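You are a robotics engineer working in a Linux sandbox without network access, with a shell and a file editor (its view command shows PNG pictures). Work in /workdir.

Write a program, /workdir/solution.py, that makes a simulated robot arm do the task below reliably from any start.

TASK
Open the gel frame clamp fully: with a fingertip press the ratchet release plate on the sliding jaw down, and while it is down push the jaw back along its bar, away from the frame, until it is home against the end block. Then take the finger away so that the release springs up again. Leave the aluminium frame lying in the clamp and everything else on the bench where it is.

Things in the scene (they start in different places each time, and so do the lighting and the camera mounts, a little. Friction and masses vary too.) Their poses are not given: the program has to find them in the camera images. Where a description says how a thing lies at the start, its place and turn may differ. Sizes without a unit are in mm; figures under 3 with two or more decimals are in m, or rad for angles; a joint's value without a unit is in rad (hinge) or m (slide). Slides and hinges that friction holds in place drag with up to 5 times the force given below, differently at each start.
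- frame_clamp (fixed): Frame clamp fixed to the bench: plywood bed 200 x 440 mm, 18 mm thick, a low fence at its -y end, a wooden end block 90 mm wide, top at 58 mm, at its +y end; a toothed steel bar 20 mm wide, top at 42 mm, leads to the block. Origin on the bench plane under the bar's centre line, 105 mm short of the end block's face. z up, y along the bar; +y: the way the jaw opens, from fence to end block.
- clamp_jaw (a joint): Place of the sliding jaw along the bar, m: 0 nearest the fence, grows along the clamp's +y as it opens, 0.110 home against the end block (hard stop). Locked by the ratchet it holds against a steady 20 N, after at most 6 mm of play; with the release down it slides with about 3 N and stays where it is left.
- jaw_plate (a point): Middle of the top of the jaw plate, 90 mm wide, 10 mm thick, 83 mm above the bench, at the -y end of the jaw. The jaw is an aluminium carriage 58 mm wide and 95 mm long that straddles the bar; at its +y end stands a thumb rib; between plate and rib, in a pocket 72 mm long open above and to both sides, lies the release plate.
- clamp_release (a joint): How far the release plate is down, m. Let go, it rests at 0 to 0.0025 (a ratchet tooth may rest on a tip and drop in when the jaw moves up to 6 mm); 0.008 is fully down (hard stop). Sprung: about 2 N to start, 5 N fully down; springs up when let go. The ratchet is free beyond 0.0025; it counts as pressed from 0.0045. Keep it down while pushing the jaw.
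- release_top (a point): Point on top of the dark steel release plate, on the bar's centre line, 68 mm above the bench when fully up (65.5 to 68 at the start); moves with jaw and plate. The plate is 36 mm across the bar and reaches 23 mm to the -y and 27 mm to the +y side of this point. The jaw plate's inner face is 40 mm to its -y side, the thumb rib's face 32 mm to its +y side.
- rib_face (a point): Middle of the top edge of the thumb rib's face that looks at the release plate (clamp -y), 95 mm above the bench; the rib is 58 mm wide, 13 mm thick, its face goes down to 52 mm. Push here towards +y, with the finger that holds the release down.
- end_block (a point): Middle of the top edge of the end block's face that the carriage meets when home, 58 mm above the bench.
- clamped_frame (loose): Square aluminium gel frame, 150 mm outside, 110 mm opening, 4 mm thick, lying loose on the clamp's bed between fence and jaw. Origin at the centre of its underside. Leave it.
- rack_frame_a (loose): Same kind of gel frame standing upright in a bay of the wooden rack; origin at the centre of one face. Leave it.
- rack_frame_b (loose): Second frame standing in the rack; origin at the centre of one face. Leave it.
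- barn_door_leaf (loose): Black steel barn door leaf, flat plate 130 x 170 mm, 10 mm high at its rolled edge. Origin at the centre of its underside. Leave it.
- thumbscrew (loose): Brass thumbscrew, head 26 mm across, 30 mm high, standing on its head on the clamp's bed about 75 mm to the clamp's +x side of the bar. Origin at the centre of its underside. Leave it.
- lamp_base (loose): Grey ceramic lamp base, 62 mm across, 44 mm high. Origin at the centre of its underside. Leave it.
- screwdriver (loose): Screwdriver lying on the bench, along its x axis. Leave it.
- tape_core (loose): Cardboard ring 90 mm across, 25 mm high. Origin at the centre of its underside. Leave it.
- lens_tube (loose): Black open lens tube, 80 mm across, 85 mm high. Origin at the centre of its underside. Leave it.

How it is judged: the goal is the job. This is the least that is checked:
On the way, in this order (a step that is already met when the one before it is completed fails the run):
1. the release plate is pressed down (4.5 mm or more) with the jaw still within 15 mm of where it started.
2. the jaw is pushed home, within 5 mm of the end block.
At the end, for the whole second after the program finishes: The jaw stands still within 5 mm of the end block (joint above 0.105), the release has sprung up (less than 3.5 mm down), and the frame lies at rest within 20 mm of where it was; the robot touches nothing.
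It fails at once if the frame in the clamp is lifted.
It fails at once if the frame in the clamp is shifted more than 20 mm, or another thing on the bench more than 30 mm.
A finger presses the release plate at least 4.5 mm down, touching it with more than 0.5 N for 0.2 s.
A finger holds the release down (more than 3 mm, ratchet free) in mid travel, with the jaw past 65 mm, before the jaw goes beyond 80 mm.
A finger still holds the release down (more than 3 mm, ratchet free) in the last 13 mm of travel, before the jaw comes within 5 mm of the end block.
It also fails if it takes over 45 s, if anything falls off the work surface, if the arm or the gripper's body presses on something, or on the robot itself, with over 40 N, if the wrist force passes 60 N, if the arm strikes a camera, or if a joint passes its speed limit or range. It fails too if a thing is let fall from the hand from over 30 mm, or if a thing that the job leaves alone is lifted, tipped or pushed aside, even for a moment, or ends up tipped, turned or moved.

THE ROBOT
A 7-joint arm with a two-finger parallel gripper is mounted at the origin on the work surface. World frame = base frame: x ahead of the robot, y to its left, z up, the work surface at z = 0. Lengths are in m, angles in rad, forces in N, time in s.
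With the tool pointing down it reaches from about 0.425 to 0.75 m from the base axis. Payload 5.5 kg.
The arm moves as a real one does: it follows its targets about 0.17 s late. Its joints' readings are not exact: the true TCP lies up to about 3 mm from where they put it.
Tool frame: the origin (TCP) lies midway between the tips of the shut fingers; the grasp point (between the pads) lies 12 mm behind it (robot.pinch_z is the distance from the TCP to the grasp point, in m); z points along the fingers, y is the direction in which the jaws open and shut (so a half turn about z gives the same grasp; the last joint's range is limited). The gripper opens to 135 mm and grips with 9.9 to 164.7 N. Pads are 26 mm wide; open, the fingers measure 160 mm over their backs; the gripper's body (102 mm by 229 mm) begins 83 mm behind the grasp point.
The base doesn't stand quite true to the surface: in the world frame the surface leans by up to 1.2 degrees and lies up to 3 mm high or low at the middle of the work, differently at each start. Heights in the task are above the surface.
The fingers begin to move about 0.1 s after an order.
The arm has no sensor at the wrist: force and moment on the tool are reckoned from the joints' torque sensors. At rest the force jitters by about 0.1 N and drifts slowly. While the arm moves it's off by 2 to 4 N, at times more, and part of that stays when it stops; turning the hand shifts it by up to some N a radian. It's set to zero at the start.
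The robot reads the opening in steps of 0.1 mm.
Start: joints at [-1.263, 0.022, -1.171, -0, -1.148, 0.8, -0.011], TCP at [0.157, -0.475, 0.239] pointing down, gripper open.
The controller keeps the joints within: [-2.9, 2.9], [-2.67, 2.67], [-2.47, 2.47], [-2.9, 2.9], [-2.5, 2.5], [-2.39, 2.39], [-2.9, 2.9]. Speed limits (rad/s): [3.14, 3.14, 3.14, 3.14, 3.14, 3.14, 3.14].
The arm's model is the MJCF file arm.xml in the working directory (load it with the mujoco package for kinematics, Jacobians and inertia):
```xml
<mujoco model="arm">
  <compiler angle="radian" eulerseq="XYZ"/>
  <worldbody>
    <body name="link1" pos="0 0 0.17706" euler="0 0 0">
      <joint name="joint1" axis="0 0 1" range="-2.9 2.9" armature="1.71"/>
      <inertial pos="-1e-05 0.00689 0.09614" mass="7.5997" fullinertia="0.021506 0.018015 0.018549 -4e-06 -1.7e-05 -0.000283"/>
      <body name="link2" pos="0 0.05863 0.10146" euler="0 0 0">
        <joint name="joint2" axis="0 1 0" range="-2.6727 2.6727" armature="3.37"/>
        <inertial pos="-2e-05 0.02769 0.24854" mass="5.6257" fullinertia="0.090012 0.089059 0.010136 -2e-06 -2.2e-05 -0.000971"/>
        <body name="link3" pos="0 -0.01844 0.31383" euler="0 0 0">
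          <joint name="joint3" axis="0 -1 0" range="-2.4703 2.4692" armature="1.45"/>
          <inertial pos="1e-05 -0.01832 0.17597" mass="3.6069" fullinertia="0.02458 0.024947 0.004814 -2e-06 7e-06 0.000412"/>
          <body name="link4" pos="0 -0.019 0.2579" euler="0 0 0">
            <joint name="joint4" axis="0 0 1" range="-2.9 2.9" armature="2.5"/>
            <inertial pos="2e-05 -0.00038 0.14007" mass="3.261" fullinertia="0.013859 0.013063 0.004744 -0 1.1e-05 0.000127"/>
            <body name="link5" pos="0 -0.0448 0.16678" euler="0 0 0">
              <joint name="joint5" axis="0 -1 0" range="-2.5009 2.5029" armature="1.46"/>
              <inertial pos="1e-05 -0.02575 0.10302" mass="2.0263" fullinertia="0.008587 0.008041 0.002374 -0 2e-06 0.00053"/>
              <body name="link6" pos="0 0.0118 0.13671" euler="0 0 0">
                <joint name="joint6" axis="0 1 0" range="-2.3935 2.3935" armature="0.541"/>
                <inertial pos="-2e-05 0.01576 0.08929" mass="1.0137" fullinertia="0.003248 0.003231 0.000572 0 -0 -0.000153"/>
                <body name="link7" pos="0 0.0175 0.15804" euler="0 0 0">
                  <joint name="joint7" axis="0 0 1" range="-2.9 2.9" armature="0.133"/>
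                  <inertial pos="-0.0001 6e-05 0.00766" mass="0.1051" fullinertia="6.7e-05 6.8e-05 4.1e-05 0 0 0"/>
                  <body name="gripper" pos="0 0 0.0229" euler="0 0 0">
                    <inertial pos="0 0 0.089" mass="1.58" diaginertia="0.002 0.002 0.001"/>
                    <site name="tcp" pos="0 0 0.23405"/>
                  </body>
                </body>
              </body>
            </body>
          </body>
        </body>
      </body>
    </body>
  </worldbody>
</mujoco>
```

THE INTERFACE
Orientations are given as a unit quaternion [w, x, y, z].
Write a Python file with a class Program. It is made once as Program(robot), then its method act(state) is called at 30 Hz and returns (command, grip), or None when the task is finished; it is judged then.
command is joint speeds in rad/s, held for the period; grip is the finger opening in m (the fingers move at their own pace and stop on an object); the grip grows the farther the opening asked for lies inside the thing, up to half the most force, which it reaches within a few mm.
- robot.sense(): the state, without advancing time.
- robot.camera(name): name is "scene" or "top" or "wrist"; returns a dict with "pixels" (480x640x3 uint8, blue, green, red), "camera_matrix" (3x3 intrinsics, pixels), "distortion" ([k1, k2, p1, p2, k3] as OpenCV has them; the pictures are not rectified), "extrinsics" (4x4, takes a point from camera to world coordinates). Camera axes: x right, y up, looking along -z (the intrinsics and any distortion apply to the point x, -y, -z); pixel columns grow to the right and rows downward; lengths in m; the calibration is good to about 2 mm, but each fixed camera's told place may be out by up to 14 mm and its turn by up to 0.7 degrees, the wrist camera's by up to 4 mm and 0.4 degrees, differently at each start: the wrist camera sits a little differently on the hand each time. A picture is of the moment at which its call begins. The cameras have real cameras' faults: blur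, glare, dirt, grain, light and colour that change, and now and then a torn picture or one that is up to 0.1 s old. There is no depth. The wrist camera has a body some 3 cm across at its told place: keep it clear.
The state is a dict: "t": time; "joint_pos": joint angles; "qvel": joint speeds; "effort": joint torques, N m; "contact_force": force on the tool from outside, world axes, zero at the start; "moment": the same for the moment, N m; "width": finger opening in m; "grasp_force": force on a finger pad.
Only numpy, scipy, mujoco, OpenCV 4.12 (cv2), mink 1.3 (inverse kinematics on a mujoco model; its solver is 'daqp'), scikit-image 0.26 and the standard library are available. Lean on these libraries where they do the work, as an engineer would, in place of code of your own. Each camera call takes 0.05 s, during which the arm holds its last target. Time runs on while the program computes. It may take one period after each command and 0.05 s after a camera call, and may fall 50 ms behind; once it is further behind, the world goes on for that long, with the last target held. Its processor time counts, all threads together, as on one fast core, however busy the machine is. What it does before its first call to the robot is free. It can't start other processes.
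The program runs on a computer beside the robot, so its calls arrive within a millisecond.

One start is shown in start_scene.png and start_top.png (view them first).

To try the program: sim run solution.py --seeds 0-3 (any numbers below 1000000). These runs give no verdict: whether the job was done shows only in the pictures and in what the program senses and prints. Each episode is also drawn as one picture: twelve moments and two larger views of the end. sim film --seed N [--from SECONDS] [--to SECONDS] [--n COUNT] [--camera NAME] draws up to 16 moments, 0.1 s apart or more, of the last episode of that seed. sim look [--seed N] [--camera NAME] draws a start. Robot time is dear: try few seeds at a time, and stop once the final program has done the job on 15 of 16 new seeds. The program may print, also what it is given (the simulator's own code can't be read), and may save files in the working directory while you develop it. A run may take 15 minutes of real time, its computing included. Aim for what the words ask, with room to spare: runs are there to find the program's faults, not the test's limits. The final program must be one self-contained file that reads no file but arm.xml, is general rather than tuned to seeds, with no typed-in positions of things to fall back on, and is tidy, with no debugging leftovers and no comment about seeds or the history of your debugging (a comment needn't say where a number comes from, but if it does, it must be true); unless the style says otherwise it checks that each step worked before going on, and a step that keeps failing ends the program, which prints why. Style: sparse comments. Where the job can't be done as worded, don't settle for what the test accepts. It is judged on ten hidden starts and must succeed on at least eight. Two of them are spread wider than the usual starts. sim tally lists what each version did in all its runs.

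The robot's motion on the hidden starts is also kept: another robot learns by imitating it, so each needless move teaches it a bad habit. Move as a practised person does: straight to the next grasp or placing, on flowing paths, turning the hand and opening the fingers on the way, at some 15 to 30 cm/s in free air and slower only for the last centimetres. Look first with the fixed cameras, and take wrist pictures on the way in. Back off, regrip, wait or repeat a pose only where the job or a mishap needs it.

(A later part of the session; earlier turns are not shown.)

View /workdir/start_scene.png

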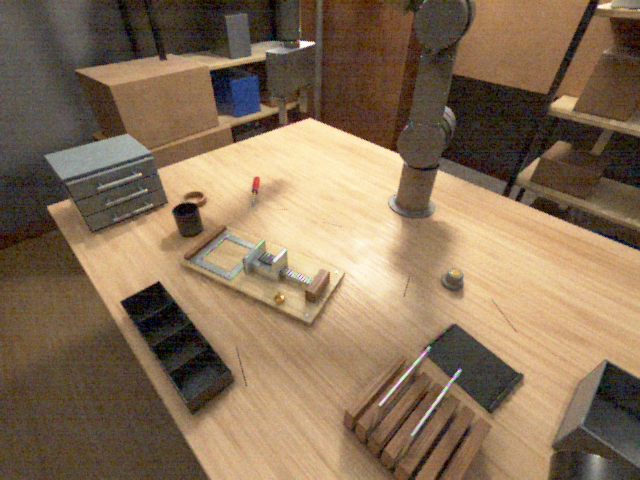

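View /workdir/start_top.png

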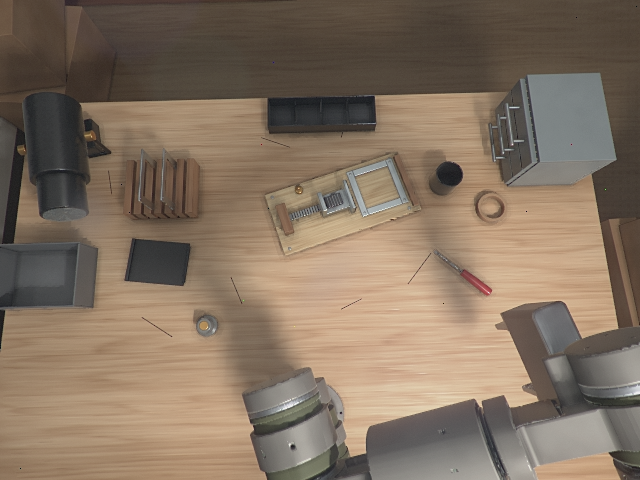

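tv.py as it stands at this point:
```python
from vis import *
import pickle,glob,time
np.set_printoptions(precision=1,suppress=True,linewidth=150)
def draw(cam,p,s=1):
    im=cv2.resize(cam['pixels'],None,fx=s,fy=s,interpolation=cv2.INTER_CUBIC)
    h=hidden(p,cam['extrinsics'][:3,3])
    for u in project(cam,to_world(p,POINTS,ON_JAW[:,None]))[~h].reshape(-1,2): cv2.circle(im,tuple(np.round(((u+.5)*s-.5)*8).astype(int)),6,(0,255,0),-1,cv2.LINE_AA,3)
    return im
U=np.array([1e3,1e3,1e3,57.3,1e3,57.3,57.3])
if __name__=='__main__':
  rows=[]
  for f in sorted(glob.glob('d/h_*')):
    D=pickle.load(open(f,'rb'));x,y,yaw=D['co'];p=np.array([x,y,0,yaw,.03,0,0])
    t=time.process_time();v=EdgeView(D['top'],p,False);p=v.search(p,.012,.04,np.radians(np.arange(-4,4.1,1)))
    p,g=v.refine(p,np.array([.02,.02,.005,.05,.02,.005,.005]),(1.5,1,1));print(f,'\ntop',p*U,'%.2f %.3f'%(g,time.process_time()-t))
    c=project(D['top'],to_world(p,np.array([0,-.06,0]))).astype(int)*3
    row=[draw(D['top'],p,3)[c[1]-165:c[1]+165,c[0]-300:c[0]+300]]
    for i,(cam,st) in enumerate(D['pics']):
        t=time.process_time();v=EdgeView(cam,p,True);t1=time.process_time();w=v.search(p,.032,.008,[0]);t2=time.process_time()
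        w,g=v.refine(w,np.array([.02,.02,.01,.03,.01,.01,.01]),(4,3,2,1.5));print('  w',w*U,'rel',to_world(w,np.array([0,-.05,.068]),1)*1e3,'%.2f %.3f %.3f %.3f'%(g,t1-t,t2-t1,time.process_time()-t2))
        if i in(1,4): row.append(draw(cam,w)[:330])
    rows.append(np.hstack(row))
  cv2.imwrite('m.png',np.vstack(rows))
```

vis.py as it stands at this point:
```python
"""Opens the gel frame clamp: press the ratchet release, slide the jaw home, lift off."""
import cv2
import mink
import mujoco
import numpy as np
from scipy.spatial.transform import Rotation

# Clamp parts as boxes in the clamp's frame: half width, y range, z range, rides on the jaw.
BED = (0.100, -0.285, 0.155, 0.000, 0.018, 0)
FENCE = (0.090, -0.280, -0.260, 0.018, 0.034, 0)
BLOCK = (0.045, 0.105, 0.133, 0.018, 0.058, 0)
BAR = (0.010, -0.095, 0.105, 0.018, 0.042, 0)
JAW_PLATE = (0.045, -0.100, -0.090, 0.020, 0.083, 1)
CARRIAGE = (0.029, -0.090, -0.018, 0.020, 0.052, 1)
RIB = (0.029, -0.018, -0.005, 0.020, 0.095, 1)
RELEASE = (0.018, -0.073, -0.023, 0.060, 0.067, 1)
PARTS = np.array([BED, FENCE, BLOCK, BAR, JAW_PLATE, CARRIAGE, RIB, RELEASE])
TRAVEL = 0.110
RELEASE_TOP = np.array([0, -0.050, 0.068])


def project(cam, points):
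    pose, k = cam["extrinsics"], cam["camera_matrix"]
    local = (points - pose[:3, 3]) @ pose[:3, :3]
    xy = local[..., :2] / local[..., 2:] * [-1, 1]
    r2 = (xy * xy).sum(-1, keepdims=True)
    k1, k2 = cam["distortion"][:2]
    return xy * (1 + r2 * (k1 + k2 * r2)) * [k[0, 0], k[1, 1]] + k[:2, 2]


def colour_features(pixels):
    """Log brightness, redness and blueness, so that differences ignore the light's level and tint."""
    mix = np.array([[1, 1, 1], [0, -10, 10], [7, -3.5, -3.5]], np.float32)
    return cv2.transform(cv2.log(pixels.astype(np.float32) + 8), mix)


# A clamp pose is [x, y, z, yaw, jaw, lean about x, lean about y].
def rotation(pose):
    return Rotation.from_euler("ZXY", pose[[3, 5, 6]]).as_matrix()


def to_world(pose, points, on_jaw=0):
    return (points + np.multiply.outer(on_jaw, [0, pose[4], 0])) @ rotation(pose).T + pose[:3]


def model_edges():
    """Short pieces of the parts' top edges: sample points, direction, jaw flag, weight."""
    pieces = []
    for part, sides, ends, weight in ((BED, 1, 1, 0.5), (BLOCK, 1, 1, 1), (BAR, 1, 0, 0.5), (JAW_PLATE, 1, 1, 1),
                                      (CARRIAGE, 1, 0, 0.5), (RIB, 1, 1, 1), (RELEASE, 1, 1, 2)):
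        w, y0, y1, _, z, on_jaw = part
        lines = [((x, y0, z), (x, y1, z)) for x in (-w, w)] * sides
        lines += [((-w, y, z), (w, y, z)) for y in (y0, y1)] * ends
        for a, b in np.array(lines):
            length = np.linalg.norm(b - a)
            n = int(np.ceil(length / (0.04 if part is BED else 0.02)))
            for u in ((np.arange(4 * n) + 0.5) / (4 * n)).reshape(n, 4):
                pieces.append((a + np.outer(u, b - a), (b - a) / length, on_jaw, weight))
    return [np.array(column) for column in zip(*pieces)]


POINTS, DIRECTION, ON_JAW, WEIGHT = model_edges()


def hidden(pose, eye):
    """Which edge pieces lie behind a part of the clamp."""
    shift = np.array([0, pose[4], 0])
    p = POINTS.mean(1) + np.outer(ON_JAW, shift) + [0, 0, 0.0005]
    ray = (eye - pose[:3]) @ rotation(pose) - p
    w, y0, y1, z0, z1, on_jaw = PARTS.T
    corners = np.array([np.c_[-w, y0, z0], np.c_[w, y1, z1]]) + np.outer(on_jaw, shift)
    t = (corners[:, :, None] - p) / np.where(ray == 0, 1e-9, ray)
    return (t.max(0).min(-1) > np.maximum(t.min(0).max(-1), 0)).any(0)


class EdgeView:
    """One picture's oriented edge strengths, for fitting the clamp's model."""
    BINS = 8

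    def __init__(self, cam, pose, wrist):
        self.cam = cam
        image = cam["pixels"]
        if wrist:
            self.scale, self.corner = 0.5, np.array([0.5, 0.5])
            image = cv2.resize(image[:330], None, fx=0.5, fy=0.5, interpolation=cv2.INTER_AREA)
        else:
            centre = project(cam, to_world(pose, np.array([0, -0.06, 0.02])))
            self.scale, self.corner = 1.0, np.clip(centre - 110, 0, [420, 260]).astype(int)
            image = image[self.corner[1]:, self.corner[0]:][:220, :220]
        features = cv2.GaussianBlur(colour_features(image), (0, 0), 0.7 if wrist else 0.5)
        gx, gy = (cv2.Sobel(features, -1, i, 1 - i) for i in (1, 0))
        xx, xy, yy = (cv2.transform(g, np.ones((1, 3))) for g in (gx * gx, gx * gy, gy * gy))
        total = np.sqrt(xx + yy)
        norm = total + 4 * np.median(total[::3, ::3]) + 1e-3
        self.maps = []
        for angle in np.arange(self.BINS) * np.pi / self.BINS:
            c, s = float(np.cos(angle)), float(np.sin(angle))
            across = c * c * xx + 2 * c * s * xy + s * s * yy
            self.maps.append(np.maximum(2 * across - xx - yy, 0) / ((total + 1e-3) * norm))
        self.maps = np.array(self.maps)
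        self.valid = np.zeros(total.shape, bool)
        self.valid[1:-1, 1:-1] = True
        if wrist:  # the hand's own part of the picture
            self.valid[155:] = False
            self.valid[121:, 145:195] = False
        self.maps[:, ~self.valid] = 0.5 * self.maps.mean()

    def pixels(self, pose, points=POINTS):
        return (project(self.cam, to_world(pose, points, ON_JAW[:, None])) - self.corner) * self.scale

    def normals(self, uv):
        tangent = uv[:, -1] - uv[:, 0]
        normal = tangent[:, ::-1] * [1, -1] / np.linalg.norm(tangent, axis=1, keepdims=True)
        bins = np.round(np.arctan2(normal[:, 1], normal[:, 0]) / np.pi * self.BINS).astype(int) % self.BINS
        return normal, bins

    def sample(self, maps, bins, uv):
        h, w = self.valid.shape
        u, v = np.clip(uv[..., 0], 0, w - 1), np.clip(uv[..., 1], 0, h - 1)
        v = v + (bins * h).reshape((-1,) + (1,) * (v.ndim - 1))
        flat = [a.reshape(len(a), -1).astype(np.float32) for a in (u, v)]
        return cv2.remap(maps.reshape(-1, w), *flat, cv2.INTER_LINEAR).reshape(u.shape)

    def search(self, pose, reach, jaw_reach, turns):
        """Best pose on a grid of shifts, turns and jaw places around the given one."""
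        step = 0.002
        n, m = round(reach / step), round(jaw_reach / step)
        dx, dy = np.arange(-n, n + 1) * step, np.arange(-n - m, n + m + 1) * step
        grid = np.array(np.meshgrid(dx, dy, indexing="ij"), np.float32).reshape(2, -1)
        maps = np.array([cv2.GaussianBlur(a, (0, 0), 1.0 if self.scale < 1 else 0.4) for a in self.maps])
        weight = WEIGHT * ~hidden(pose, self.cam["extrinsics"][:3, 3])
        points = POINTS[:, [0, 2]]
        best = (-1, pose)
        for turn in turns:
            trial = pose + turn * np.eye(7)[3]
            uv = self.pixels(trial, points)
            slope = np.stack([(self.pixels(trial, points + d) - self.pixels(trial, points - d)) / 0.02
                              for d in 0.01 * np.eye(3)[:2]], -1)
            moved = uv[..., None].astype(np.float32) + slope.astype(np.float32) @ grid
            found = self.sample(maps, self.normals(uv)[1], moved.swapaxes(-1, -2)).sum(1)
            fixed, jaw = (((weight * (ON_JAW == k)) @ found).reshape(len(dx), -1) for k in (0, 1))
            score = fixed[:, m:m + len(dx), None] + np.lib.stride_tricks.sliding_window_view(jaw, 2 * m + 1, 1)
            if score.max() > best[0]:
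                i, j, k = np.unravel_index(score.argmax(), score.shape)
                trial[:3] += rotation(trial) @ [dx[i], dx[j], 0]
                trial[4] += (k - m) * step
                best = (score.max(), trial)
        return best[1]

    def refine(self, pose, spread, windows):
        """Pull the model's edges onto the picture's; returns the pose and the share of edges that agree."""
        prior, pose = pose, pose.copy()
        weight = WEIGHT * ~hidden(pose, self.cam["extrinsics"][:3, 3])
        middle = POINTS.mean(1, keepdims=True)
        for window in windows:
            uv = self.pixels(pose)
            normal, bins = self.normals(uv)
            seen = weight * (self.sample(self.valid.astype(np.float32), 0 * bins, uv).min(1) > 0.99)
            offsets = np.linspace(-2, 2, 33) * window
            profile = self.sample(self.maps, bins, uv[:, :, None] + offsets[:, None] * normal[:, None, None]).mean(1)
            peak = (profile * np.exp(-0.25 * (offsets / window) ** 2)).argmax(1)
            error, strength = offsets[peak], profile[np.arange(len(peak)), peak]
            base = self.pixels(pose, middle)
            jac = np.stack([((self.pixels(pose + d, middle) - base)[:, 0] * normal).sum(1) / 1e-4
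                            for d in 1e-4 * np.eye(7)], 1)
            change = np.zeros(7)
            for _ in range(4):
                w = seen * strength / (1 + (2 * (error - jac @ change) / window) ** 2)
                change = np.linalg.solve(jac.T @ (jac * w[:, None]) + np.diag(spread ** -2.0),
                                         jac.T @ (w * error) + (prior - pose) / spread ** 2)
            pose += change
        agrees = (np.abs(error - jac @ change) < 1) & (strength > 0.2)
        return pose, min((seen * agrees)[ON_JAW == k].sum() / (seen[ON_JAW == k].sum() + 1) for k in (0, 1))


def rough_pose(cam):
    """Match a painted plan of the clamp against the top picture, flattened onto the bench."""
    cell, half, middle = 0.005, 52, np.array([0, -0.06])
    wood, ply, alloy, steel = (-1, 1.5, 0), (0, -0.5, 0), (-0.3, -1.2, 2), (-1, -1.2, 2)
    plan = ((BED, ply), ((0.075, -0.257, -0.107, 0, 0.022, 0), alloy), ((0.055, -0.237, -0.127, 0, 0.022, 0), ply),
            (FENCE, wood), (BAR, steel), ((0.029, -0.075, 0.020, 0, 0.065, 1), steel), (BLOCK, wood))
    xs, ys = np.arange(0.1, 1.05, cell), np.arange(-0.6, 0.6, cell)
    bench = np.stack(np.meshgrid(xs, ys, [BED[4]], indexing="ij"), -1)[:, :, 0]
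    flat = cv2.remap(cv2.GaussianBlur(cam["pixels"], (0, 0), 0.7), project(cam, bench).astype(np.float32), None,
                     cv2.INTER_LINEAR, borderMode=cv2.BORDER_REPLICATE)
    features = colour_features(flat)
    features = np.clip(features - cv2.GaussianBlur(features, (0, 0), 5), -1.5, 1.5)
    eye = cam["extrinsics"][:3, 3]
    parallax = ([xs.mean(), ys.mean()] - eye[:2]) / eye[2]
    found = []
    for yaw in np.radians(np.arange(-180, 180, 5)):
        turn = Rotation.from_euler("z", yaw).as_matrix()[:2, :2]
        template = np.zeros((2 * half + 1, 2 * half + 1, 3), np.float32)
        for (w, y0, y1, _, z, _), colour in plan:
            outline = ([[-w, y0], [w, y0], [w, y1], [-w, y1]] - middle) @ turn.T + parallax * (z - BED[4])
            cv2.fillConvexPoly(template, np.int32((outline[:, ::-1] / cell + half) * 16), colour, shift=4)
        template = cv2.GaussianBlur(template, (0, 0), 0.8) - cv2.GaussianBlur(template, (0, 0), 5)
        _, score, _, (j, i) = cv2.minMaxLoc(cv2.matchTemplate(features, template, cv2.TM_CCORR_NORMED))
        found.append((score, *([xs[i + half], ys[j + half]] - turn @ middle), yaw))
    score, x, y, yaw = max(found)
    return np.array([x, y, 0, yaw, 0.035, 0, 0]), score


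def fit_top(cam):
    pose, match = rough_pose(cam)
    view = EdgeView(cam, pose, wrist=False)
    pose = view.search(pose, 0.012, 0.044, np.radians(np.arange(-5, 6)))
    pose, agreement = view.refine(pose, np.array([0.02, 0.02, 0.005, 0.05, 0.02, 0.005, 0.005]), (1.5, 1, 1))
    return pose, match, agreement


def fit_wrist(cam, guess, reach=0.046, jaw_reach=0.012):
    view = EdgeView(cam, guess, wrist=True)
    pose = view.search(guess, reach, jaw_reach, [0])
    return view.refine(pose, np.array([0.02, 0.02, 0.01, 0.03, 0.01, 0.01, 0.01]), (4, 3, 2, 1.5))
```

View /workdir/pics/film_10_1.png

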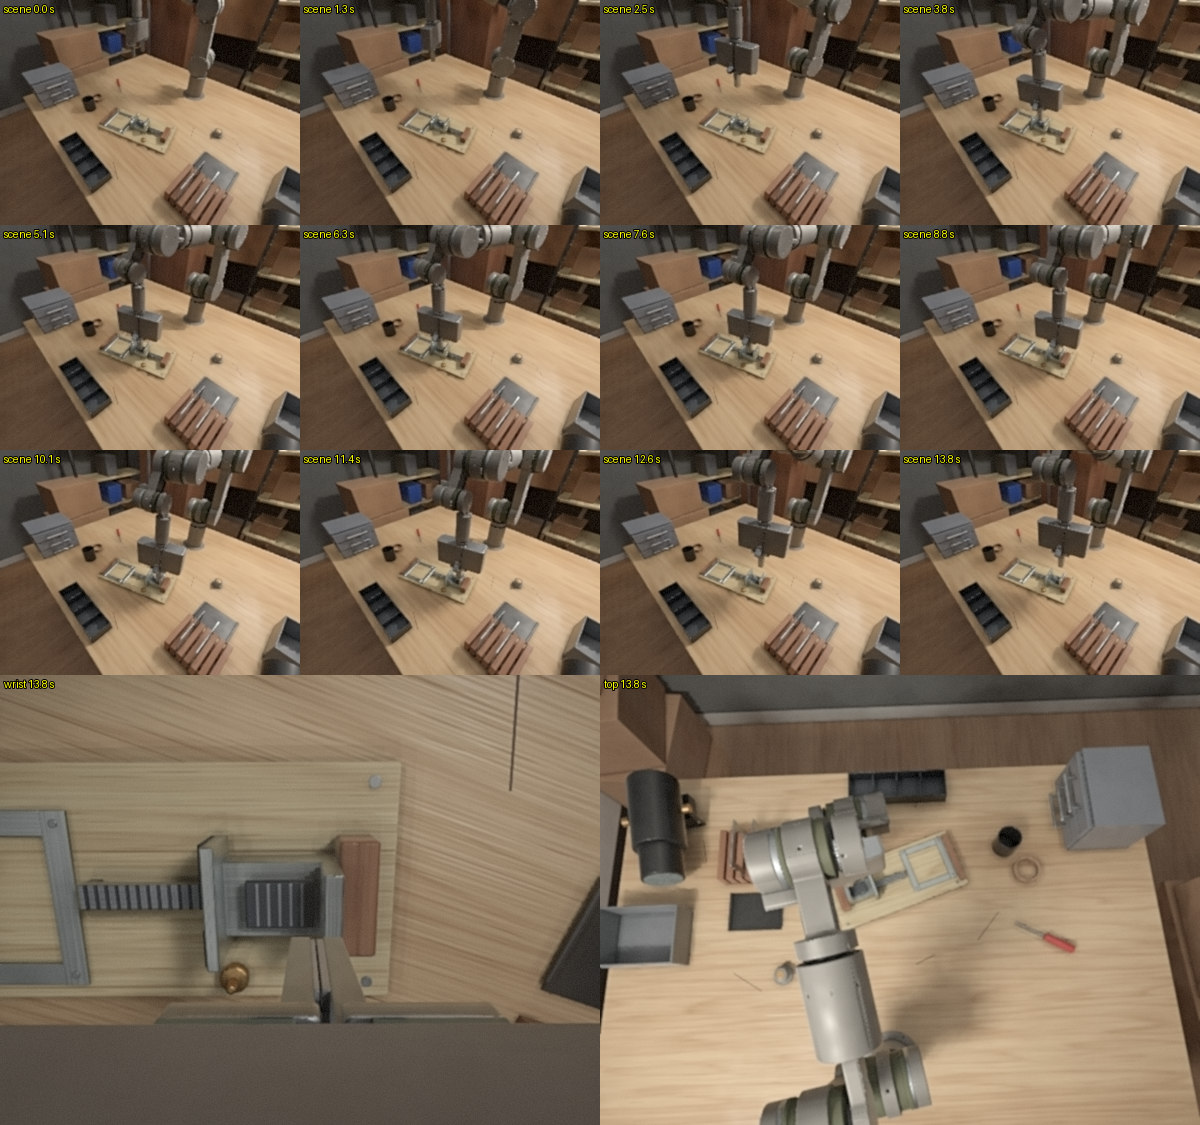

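```bash
cd /workdir; cat > t2.py <<'E'
from tv import *
D=pickle.load(open('d/r_001_5475.pkl','rb'));ims=[]
for n,c,t,tcp,g in D['pics'][1:5]:
    p,a=fit_wrist(c,g);v=EdgeView(c,g,True);s=v.search(g,.046,.012,[0]);print(g*U,s*U,p*U,a)
    ims.append(np.hstack([draw(c,p,2)[160:640,300:1200],cv2.resize((np.clip(np.dstack([v.maps[0],v.maps[4],v.maps[0]]),0,1)*255).astype('u1'),None,fx=4,fy=4)[160:640,300:1200]]))
cv2.imwrite('m.png',np.vstack(ims))
E
python t2.py
```

View /workdir/m.png

```text
[534.4  46.3  -1.   19.   15.3   0.    0. ] [547.3  21.1  -1.   19.   17.3   0.    0. ] [547.4  22.8  -3.4  19.4  15.4  -0.1   0.1] 0.7777777777777778
[547.4  22.8  -3.4  19.4  15.4  -0.1   0.1] [547.4  22.8  -3.4  19.4  15.4  -0.1   0.1] [547.7  23.6  -4.1  19.3  13.   -0.2   0.1] 0.6521739130434783
[547.6  23.2  -3.8  19.3  14.2  -0.1   0.1] [547.6  23.2  -3.8  19.3   2.2  -0.1   0.1] [547.6  23.7  -3.9  19.3   2.7  -0.2   0.2] 0.864406779661017
[547.6  23.6  -3.9  19.3  13.   -0.2   0.1] [547.6  23.6  -3.9  19.3   3.   -0.2   0.1] [547.6  24.   -4.   19.4   2.8  -0.2   0.2] 0.864406779661017
```

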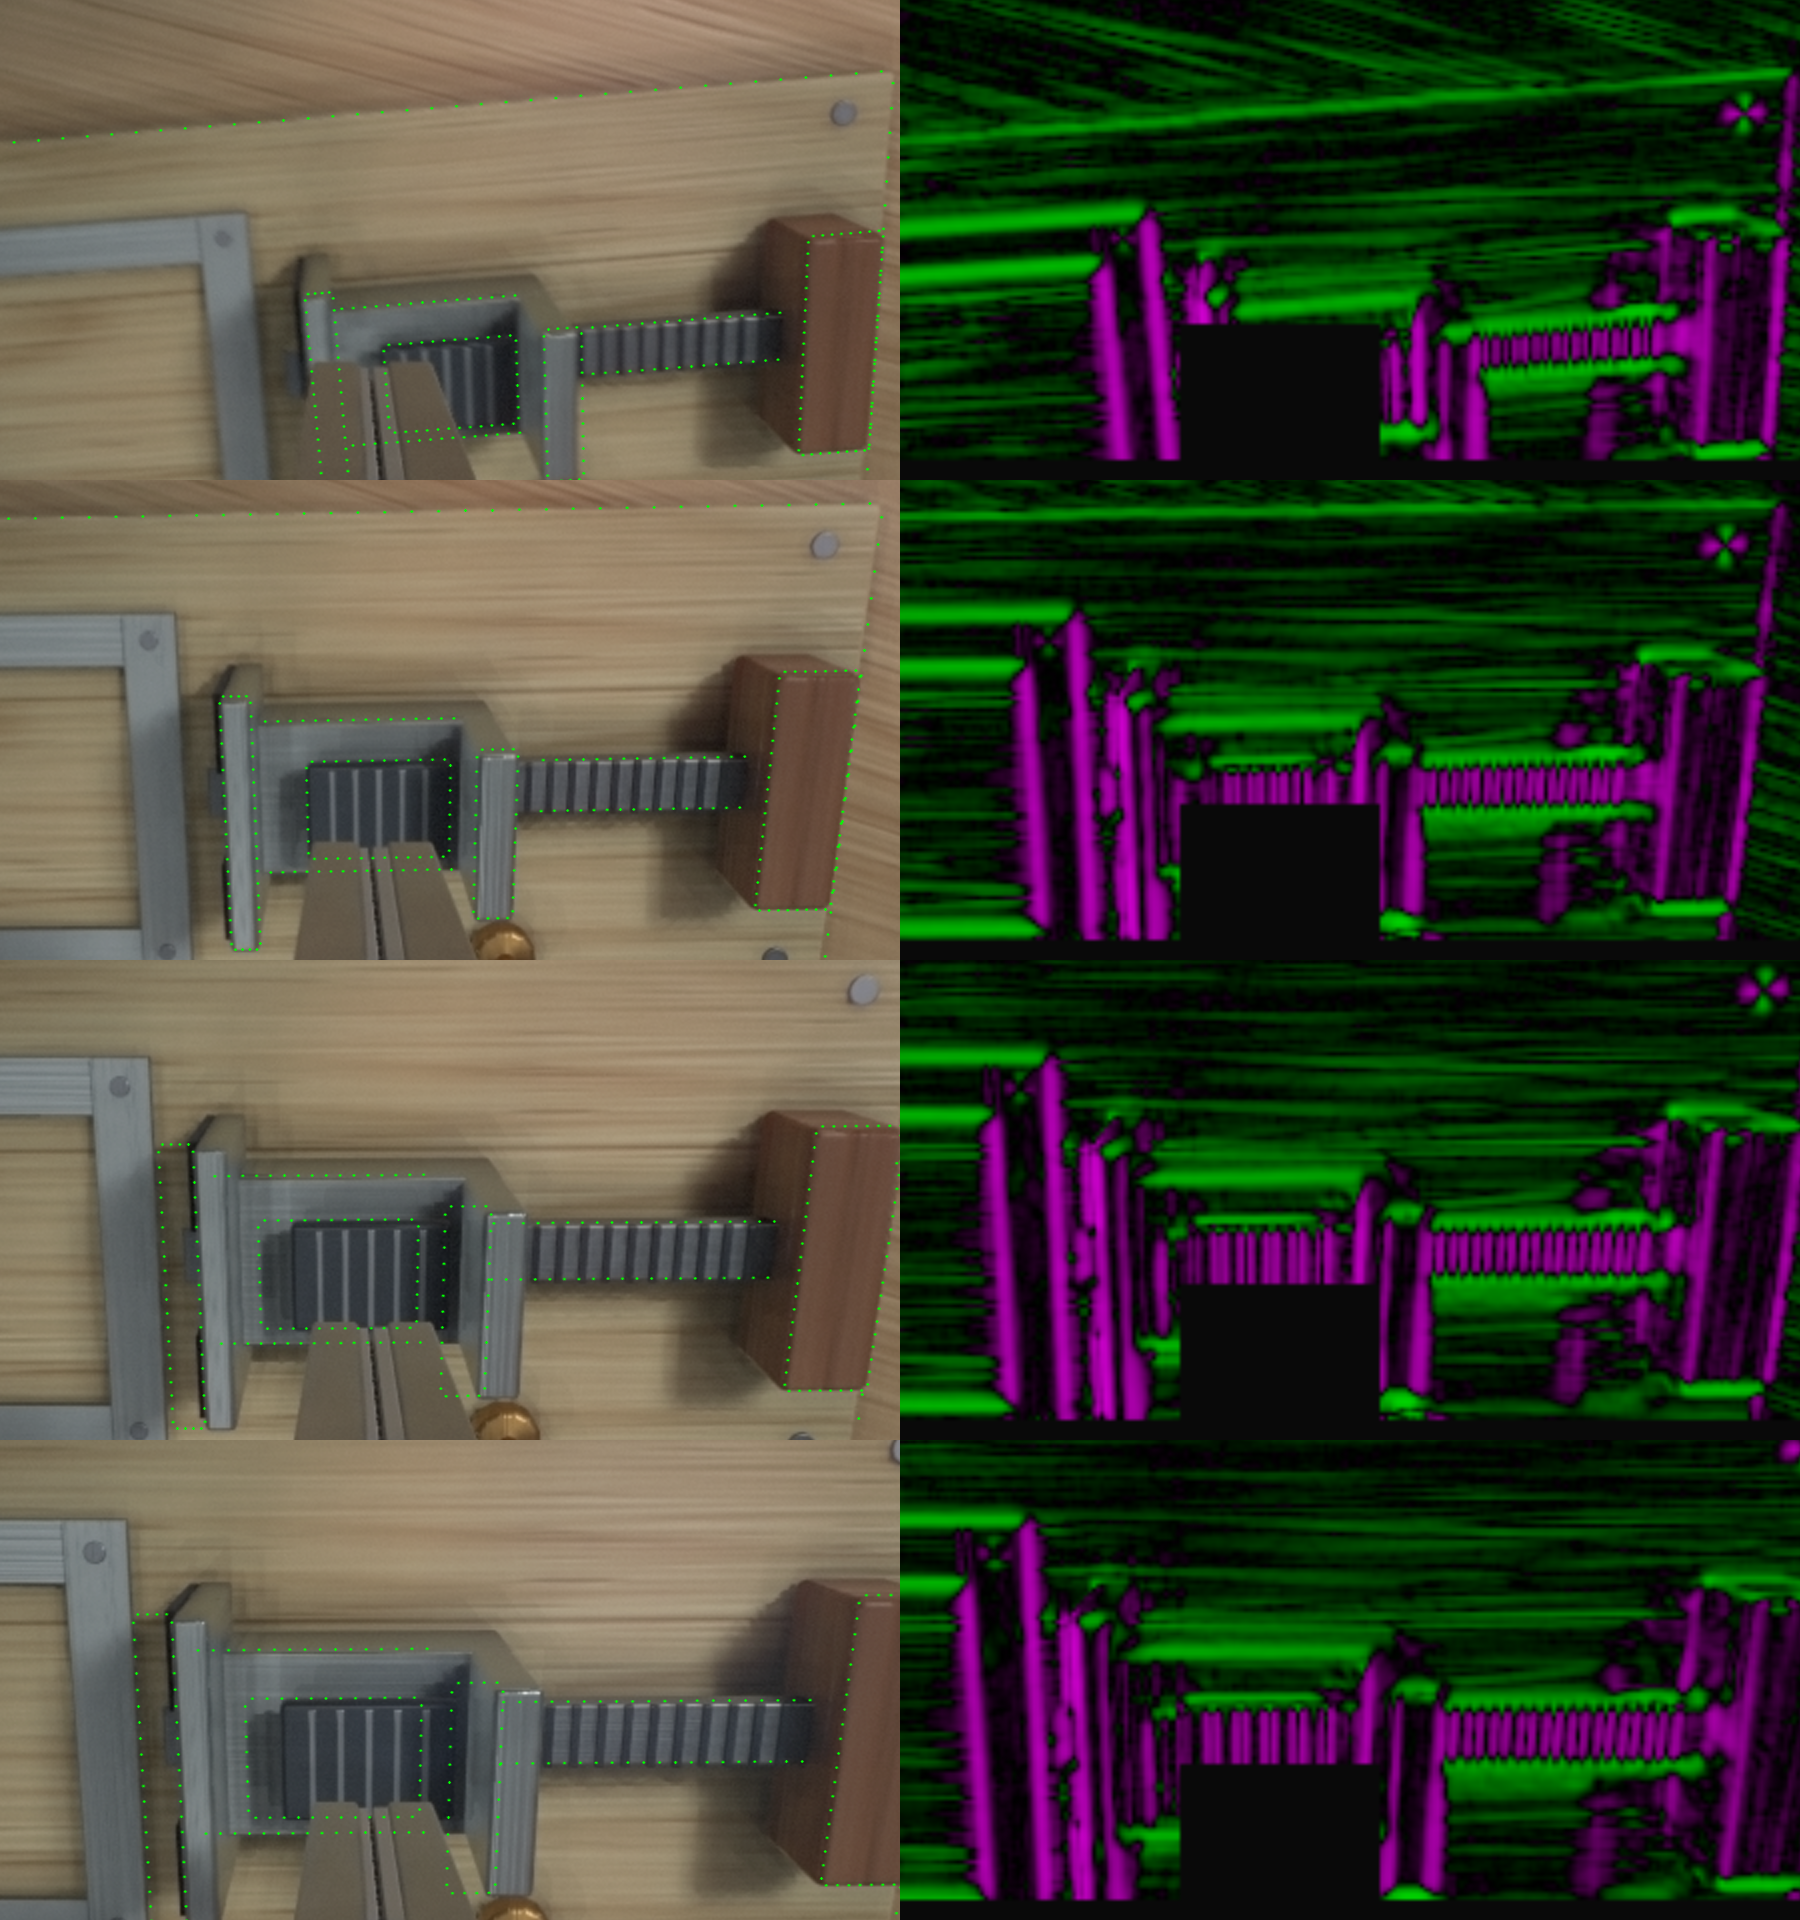

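```bash
cd /workdir; python - <<'E'
s=open('vis.py').read()
s=s.replace('''POINTS, DIRECTION, ON_JAW, WEIGHT = model_edges()
''','''def model_shades():
    """Points that look paler and bluer (+) or darker and browner (-) than their surroundings."""
    shades = []
    for part, sign, inset in ((JAW_PLATE, 1, 0.004), (RIB, 1, 0.004), (RELEASE, -1, 0.004), (BLOCK, -0.5, 0.005)):
        w, y0, y1, _, z, on_jaw = part
        for y, side in ((y0 + inset, 1), (y1 - inset, 1), (y0 - inset, -1), (y1 + inset, -1)):
            shades += [((x, y, z), on_jaw, sign * side) for x in np.linspace(-0.85 * w, 0.85 * w, 8)]
    return [np.array(column) for column in zip(*shades)]


POINTS, ON_JAW, WEIGHT = model_edges()
SHADE_POINTS, SHADE_ON_JAW, SHADE_WEIGHT = model_shades()
SW = 1.
''')
s=s.replace("sample points, direction, jaw flag","sample points, jaw flag").replace("(b - a) / length, on_jaw","on_jaw")
s=s.replace("            length = np.linalg.norm(b - a)\n            n = int(np.ceil(length /","            n = int(np.ceil(np.linalg.norm(b - a) /")
s=s.replace('''        self.maps[:, ~self.valid] = 0.5 * self.maps.mean()
''','''        self.maps[:, ~self.valid] = 0.5 * self.maps.mean()
        shade = 0.7 * features[..., 0] + features[..., 2]
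        shade -= cv2.GaussianBlur(shade, (0, 0), 9 if wrist else 4)
        self.shade = np.tanh(shade / (5 * np.median(np.abs(shade[::3, ::3])) + 1e-3)) * self.valid
''')
s=s.replace("            self.valid[121:, 145:195] = False\n","            for row in range(121, 155):\n                self.valid[row, 147 - (row - 121) // 4:189 + (row - 121) // 3] = False\n")
s=s.replace('''    def pixels(self, pose, points=POINTS):
        return (project(self.cam, to_world(pose, points, ON_JAW[:, None]))''','''    def pixels(self, pose, points=POINTS, on_jaw=ON_JAW):
        return (project(self.cam, to_world(pose, points, on_jaw[:, None]))''')
a=s.index("        maps = np.array([cv2.Gauss");b=s.index("            score = fixed")
s=s[:a]+'''        maps = np.array([cv2.GaussianBlur(a, (0, 0), 1.0 if self.scale < 1 else 0.4) for a in (*self.maps, self.shade)])
        seen = WEIGHT * ~hidden(pose, self.cam["extrinsics"][:3, 3])
        weight, on_jaw = np.r_[seen, seen, SHADE_WEIGHT * SW], np.r_[ON_JAW, ON_JAW, SHADE_ON_JAW]
        points = np.vstack([POINTS[:, 0], POINTS[:, 2], SHADE_POINTS])[:, None]
        best = (-np.inf, pose)
        for turn in turns:
            trial = pose + turn * np.eye(7)[3]
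            bins = self.normals(self.pixels(trial))[1]
            bins = np.r_[bins, bins, np.full(len(SHADE_POINTS), self.BINS)]
            slope = np.hstack([self.pixels(trial, points + d, on_jaw) - self.pixels(trial, points - d, on_jaw)
                               for d in 0.01 * np.eye(3)[:2]]) / 0.02
            found = self.sample(maps, bins, np.float32(self.pixels(trial, points, on_jaw)) + grid @ np.float32(slope))
            fixed, jaw = (((weight * (on_jaw == k)) @ found).reshape(len(dx), -1) for k in (0, 1))
'''+s[b:]
s=s.replace("np.float32).reshape(2, -1)","np.float32).reshape(2, -1).T")
s=s.replace("                best = (score.max(), trial)\n","                best = (score.max(), trial); self.score = score; self.jaw = jaw\n")
open('vis.py','w').write(s)
E
cat > t3.py <<'E'
from tv import *
import vis
S=[]
for f in sorted(glob.glob('d/h_*')):
    D=pickle.load(open(f,'rb'));p=fit_top(D['top'])[0]
    S+=[(c,p) for c,_ in D['pics'][1:]]
for f in sorted(glob.glob('d/r_*')):
    D=pickle.load(open(f,'rb'));p=fit_top(D['pics'][0][1])[0]
    S+=[(c[1],p) for c in D['pics'][1:5]]
T=[fit_wrist(c,p,.046,.004)[0] for c,p in S]
for sw in (0,.3,.6,1,2):
    vis.SW=sw;rng=np.random.default_rng(0);bad=0;M=[];t=time.process_time()
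    for (c,p),w in zip(S,T):
        for k in range(6):
            g=w+rng.uniform(-1,1,7)*[.028,.028,.008,.02,.015,0,0]
            v=EdgeView(c,g,True);s=v.search(g,.046,.02,[0]);r,a=v.refine(s, np.array([0.02, 0.02, 0.01, 0.03, 0.01, 0.01, 0.01]), (4, 3, 2, 1.5))
            e=np.linalg.norm((to_world(r,RELEASE_TOP,1)-to_world(w,RELEASE_TOP,1))[:2]);e2=abs(r[4]-w[4])
            bad+=np.array([e>.003,e2>.005])
            j=v.jaw.max(0);i=j.argmax();j2=j.copy();j2[max(0,i-3):i+4]=-9;M.append(j2.max()/j[i])
    print(sw,bad,len(M),np.percentile(M,[50,90,100])*100,(time.process_time()-t)/len(M))
vis.SW=.6
cam=pickle.load(open(sorted(glob.glob('d/g_*'))[0],'rb'))['top'];ims=[]
for f in sorted(glob.glob('tops/*')):
    cam['pixels']=cv2.imread(f);p,m,a=fit_top(cam);print('%.2f/%.2f/%.0f'%(m,a,p[4]*1e3),end=' ')
    c=project(cam,to_world(p,np.array([0,.01,.05]))).astype(int)*3
    ims.append(draw(cam,p,3)[c[1]-110:c[1]+110,c[0]-160:c[0]+160])
ims+=[ims[0]*0]*2
cv2.imwrite('m.png',np.vstack([np.hstack(ims[i:i+6]) for i in range(0,42,6)]))
E
OMP_NUM_THREADS=1 python t3.py
```

View /workdir/m.png

```text
0 [8 8] 228 [84.7 96.2 99.9] 0.034384099421052625
0.3 [0 0] 228 [69.3 82.5 99.2] 0.03348651310526315
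0.6 [0 3] 228 [63.2 84.1 98.7] 0.033294611438596494
1 [ 0 12] 228 [60.9 85.4 96.7] 0.033743915561403506
2 [ 3 52] 228 [58.6 88.6 99.1] 0.03398438161842103
0.62/0.84/47 0.55/0.92/11 0.54/0.94/36 0.58/0.88/39 0.63/0.93/13 0.46/0.94/15 0.62/0.96/47 0.68/0.93/24 0.39/0.93/7 0.51/0.89/27 0.47/0.93/10 0.68/0.97/37 0.52/0.97/-0 0.65/0.88/24 0.47/0.89/23 0.21/0.80/-4 0.61/0.88/20 0.39/0.89/24 0.62/0.97/24 0.54/0.93/34 0.54/0.71/28 0.62/0.89/29 0.52/0.89/41 0.40/0.67/9 0.57/0.93/31 0.55/0.80/2 0.50/0.91/6 0.40/0.97/14 0.64/0.84/2 0.62/0.93/37 0.57/0.89/39 0.66/0.89/2 0.55/0.89/40 0.52/0.85/32 0.45/0.68/13 0.50/0.97/11 0.59/0.92/37 0.53/0.89/23 0.50/0.96/42 0.46/0.97/45
```

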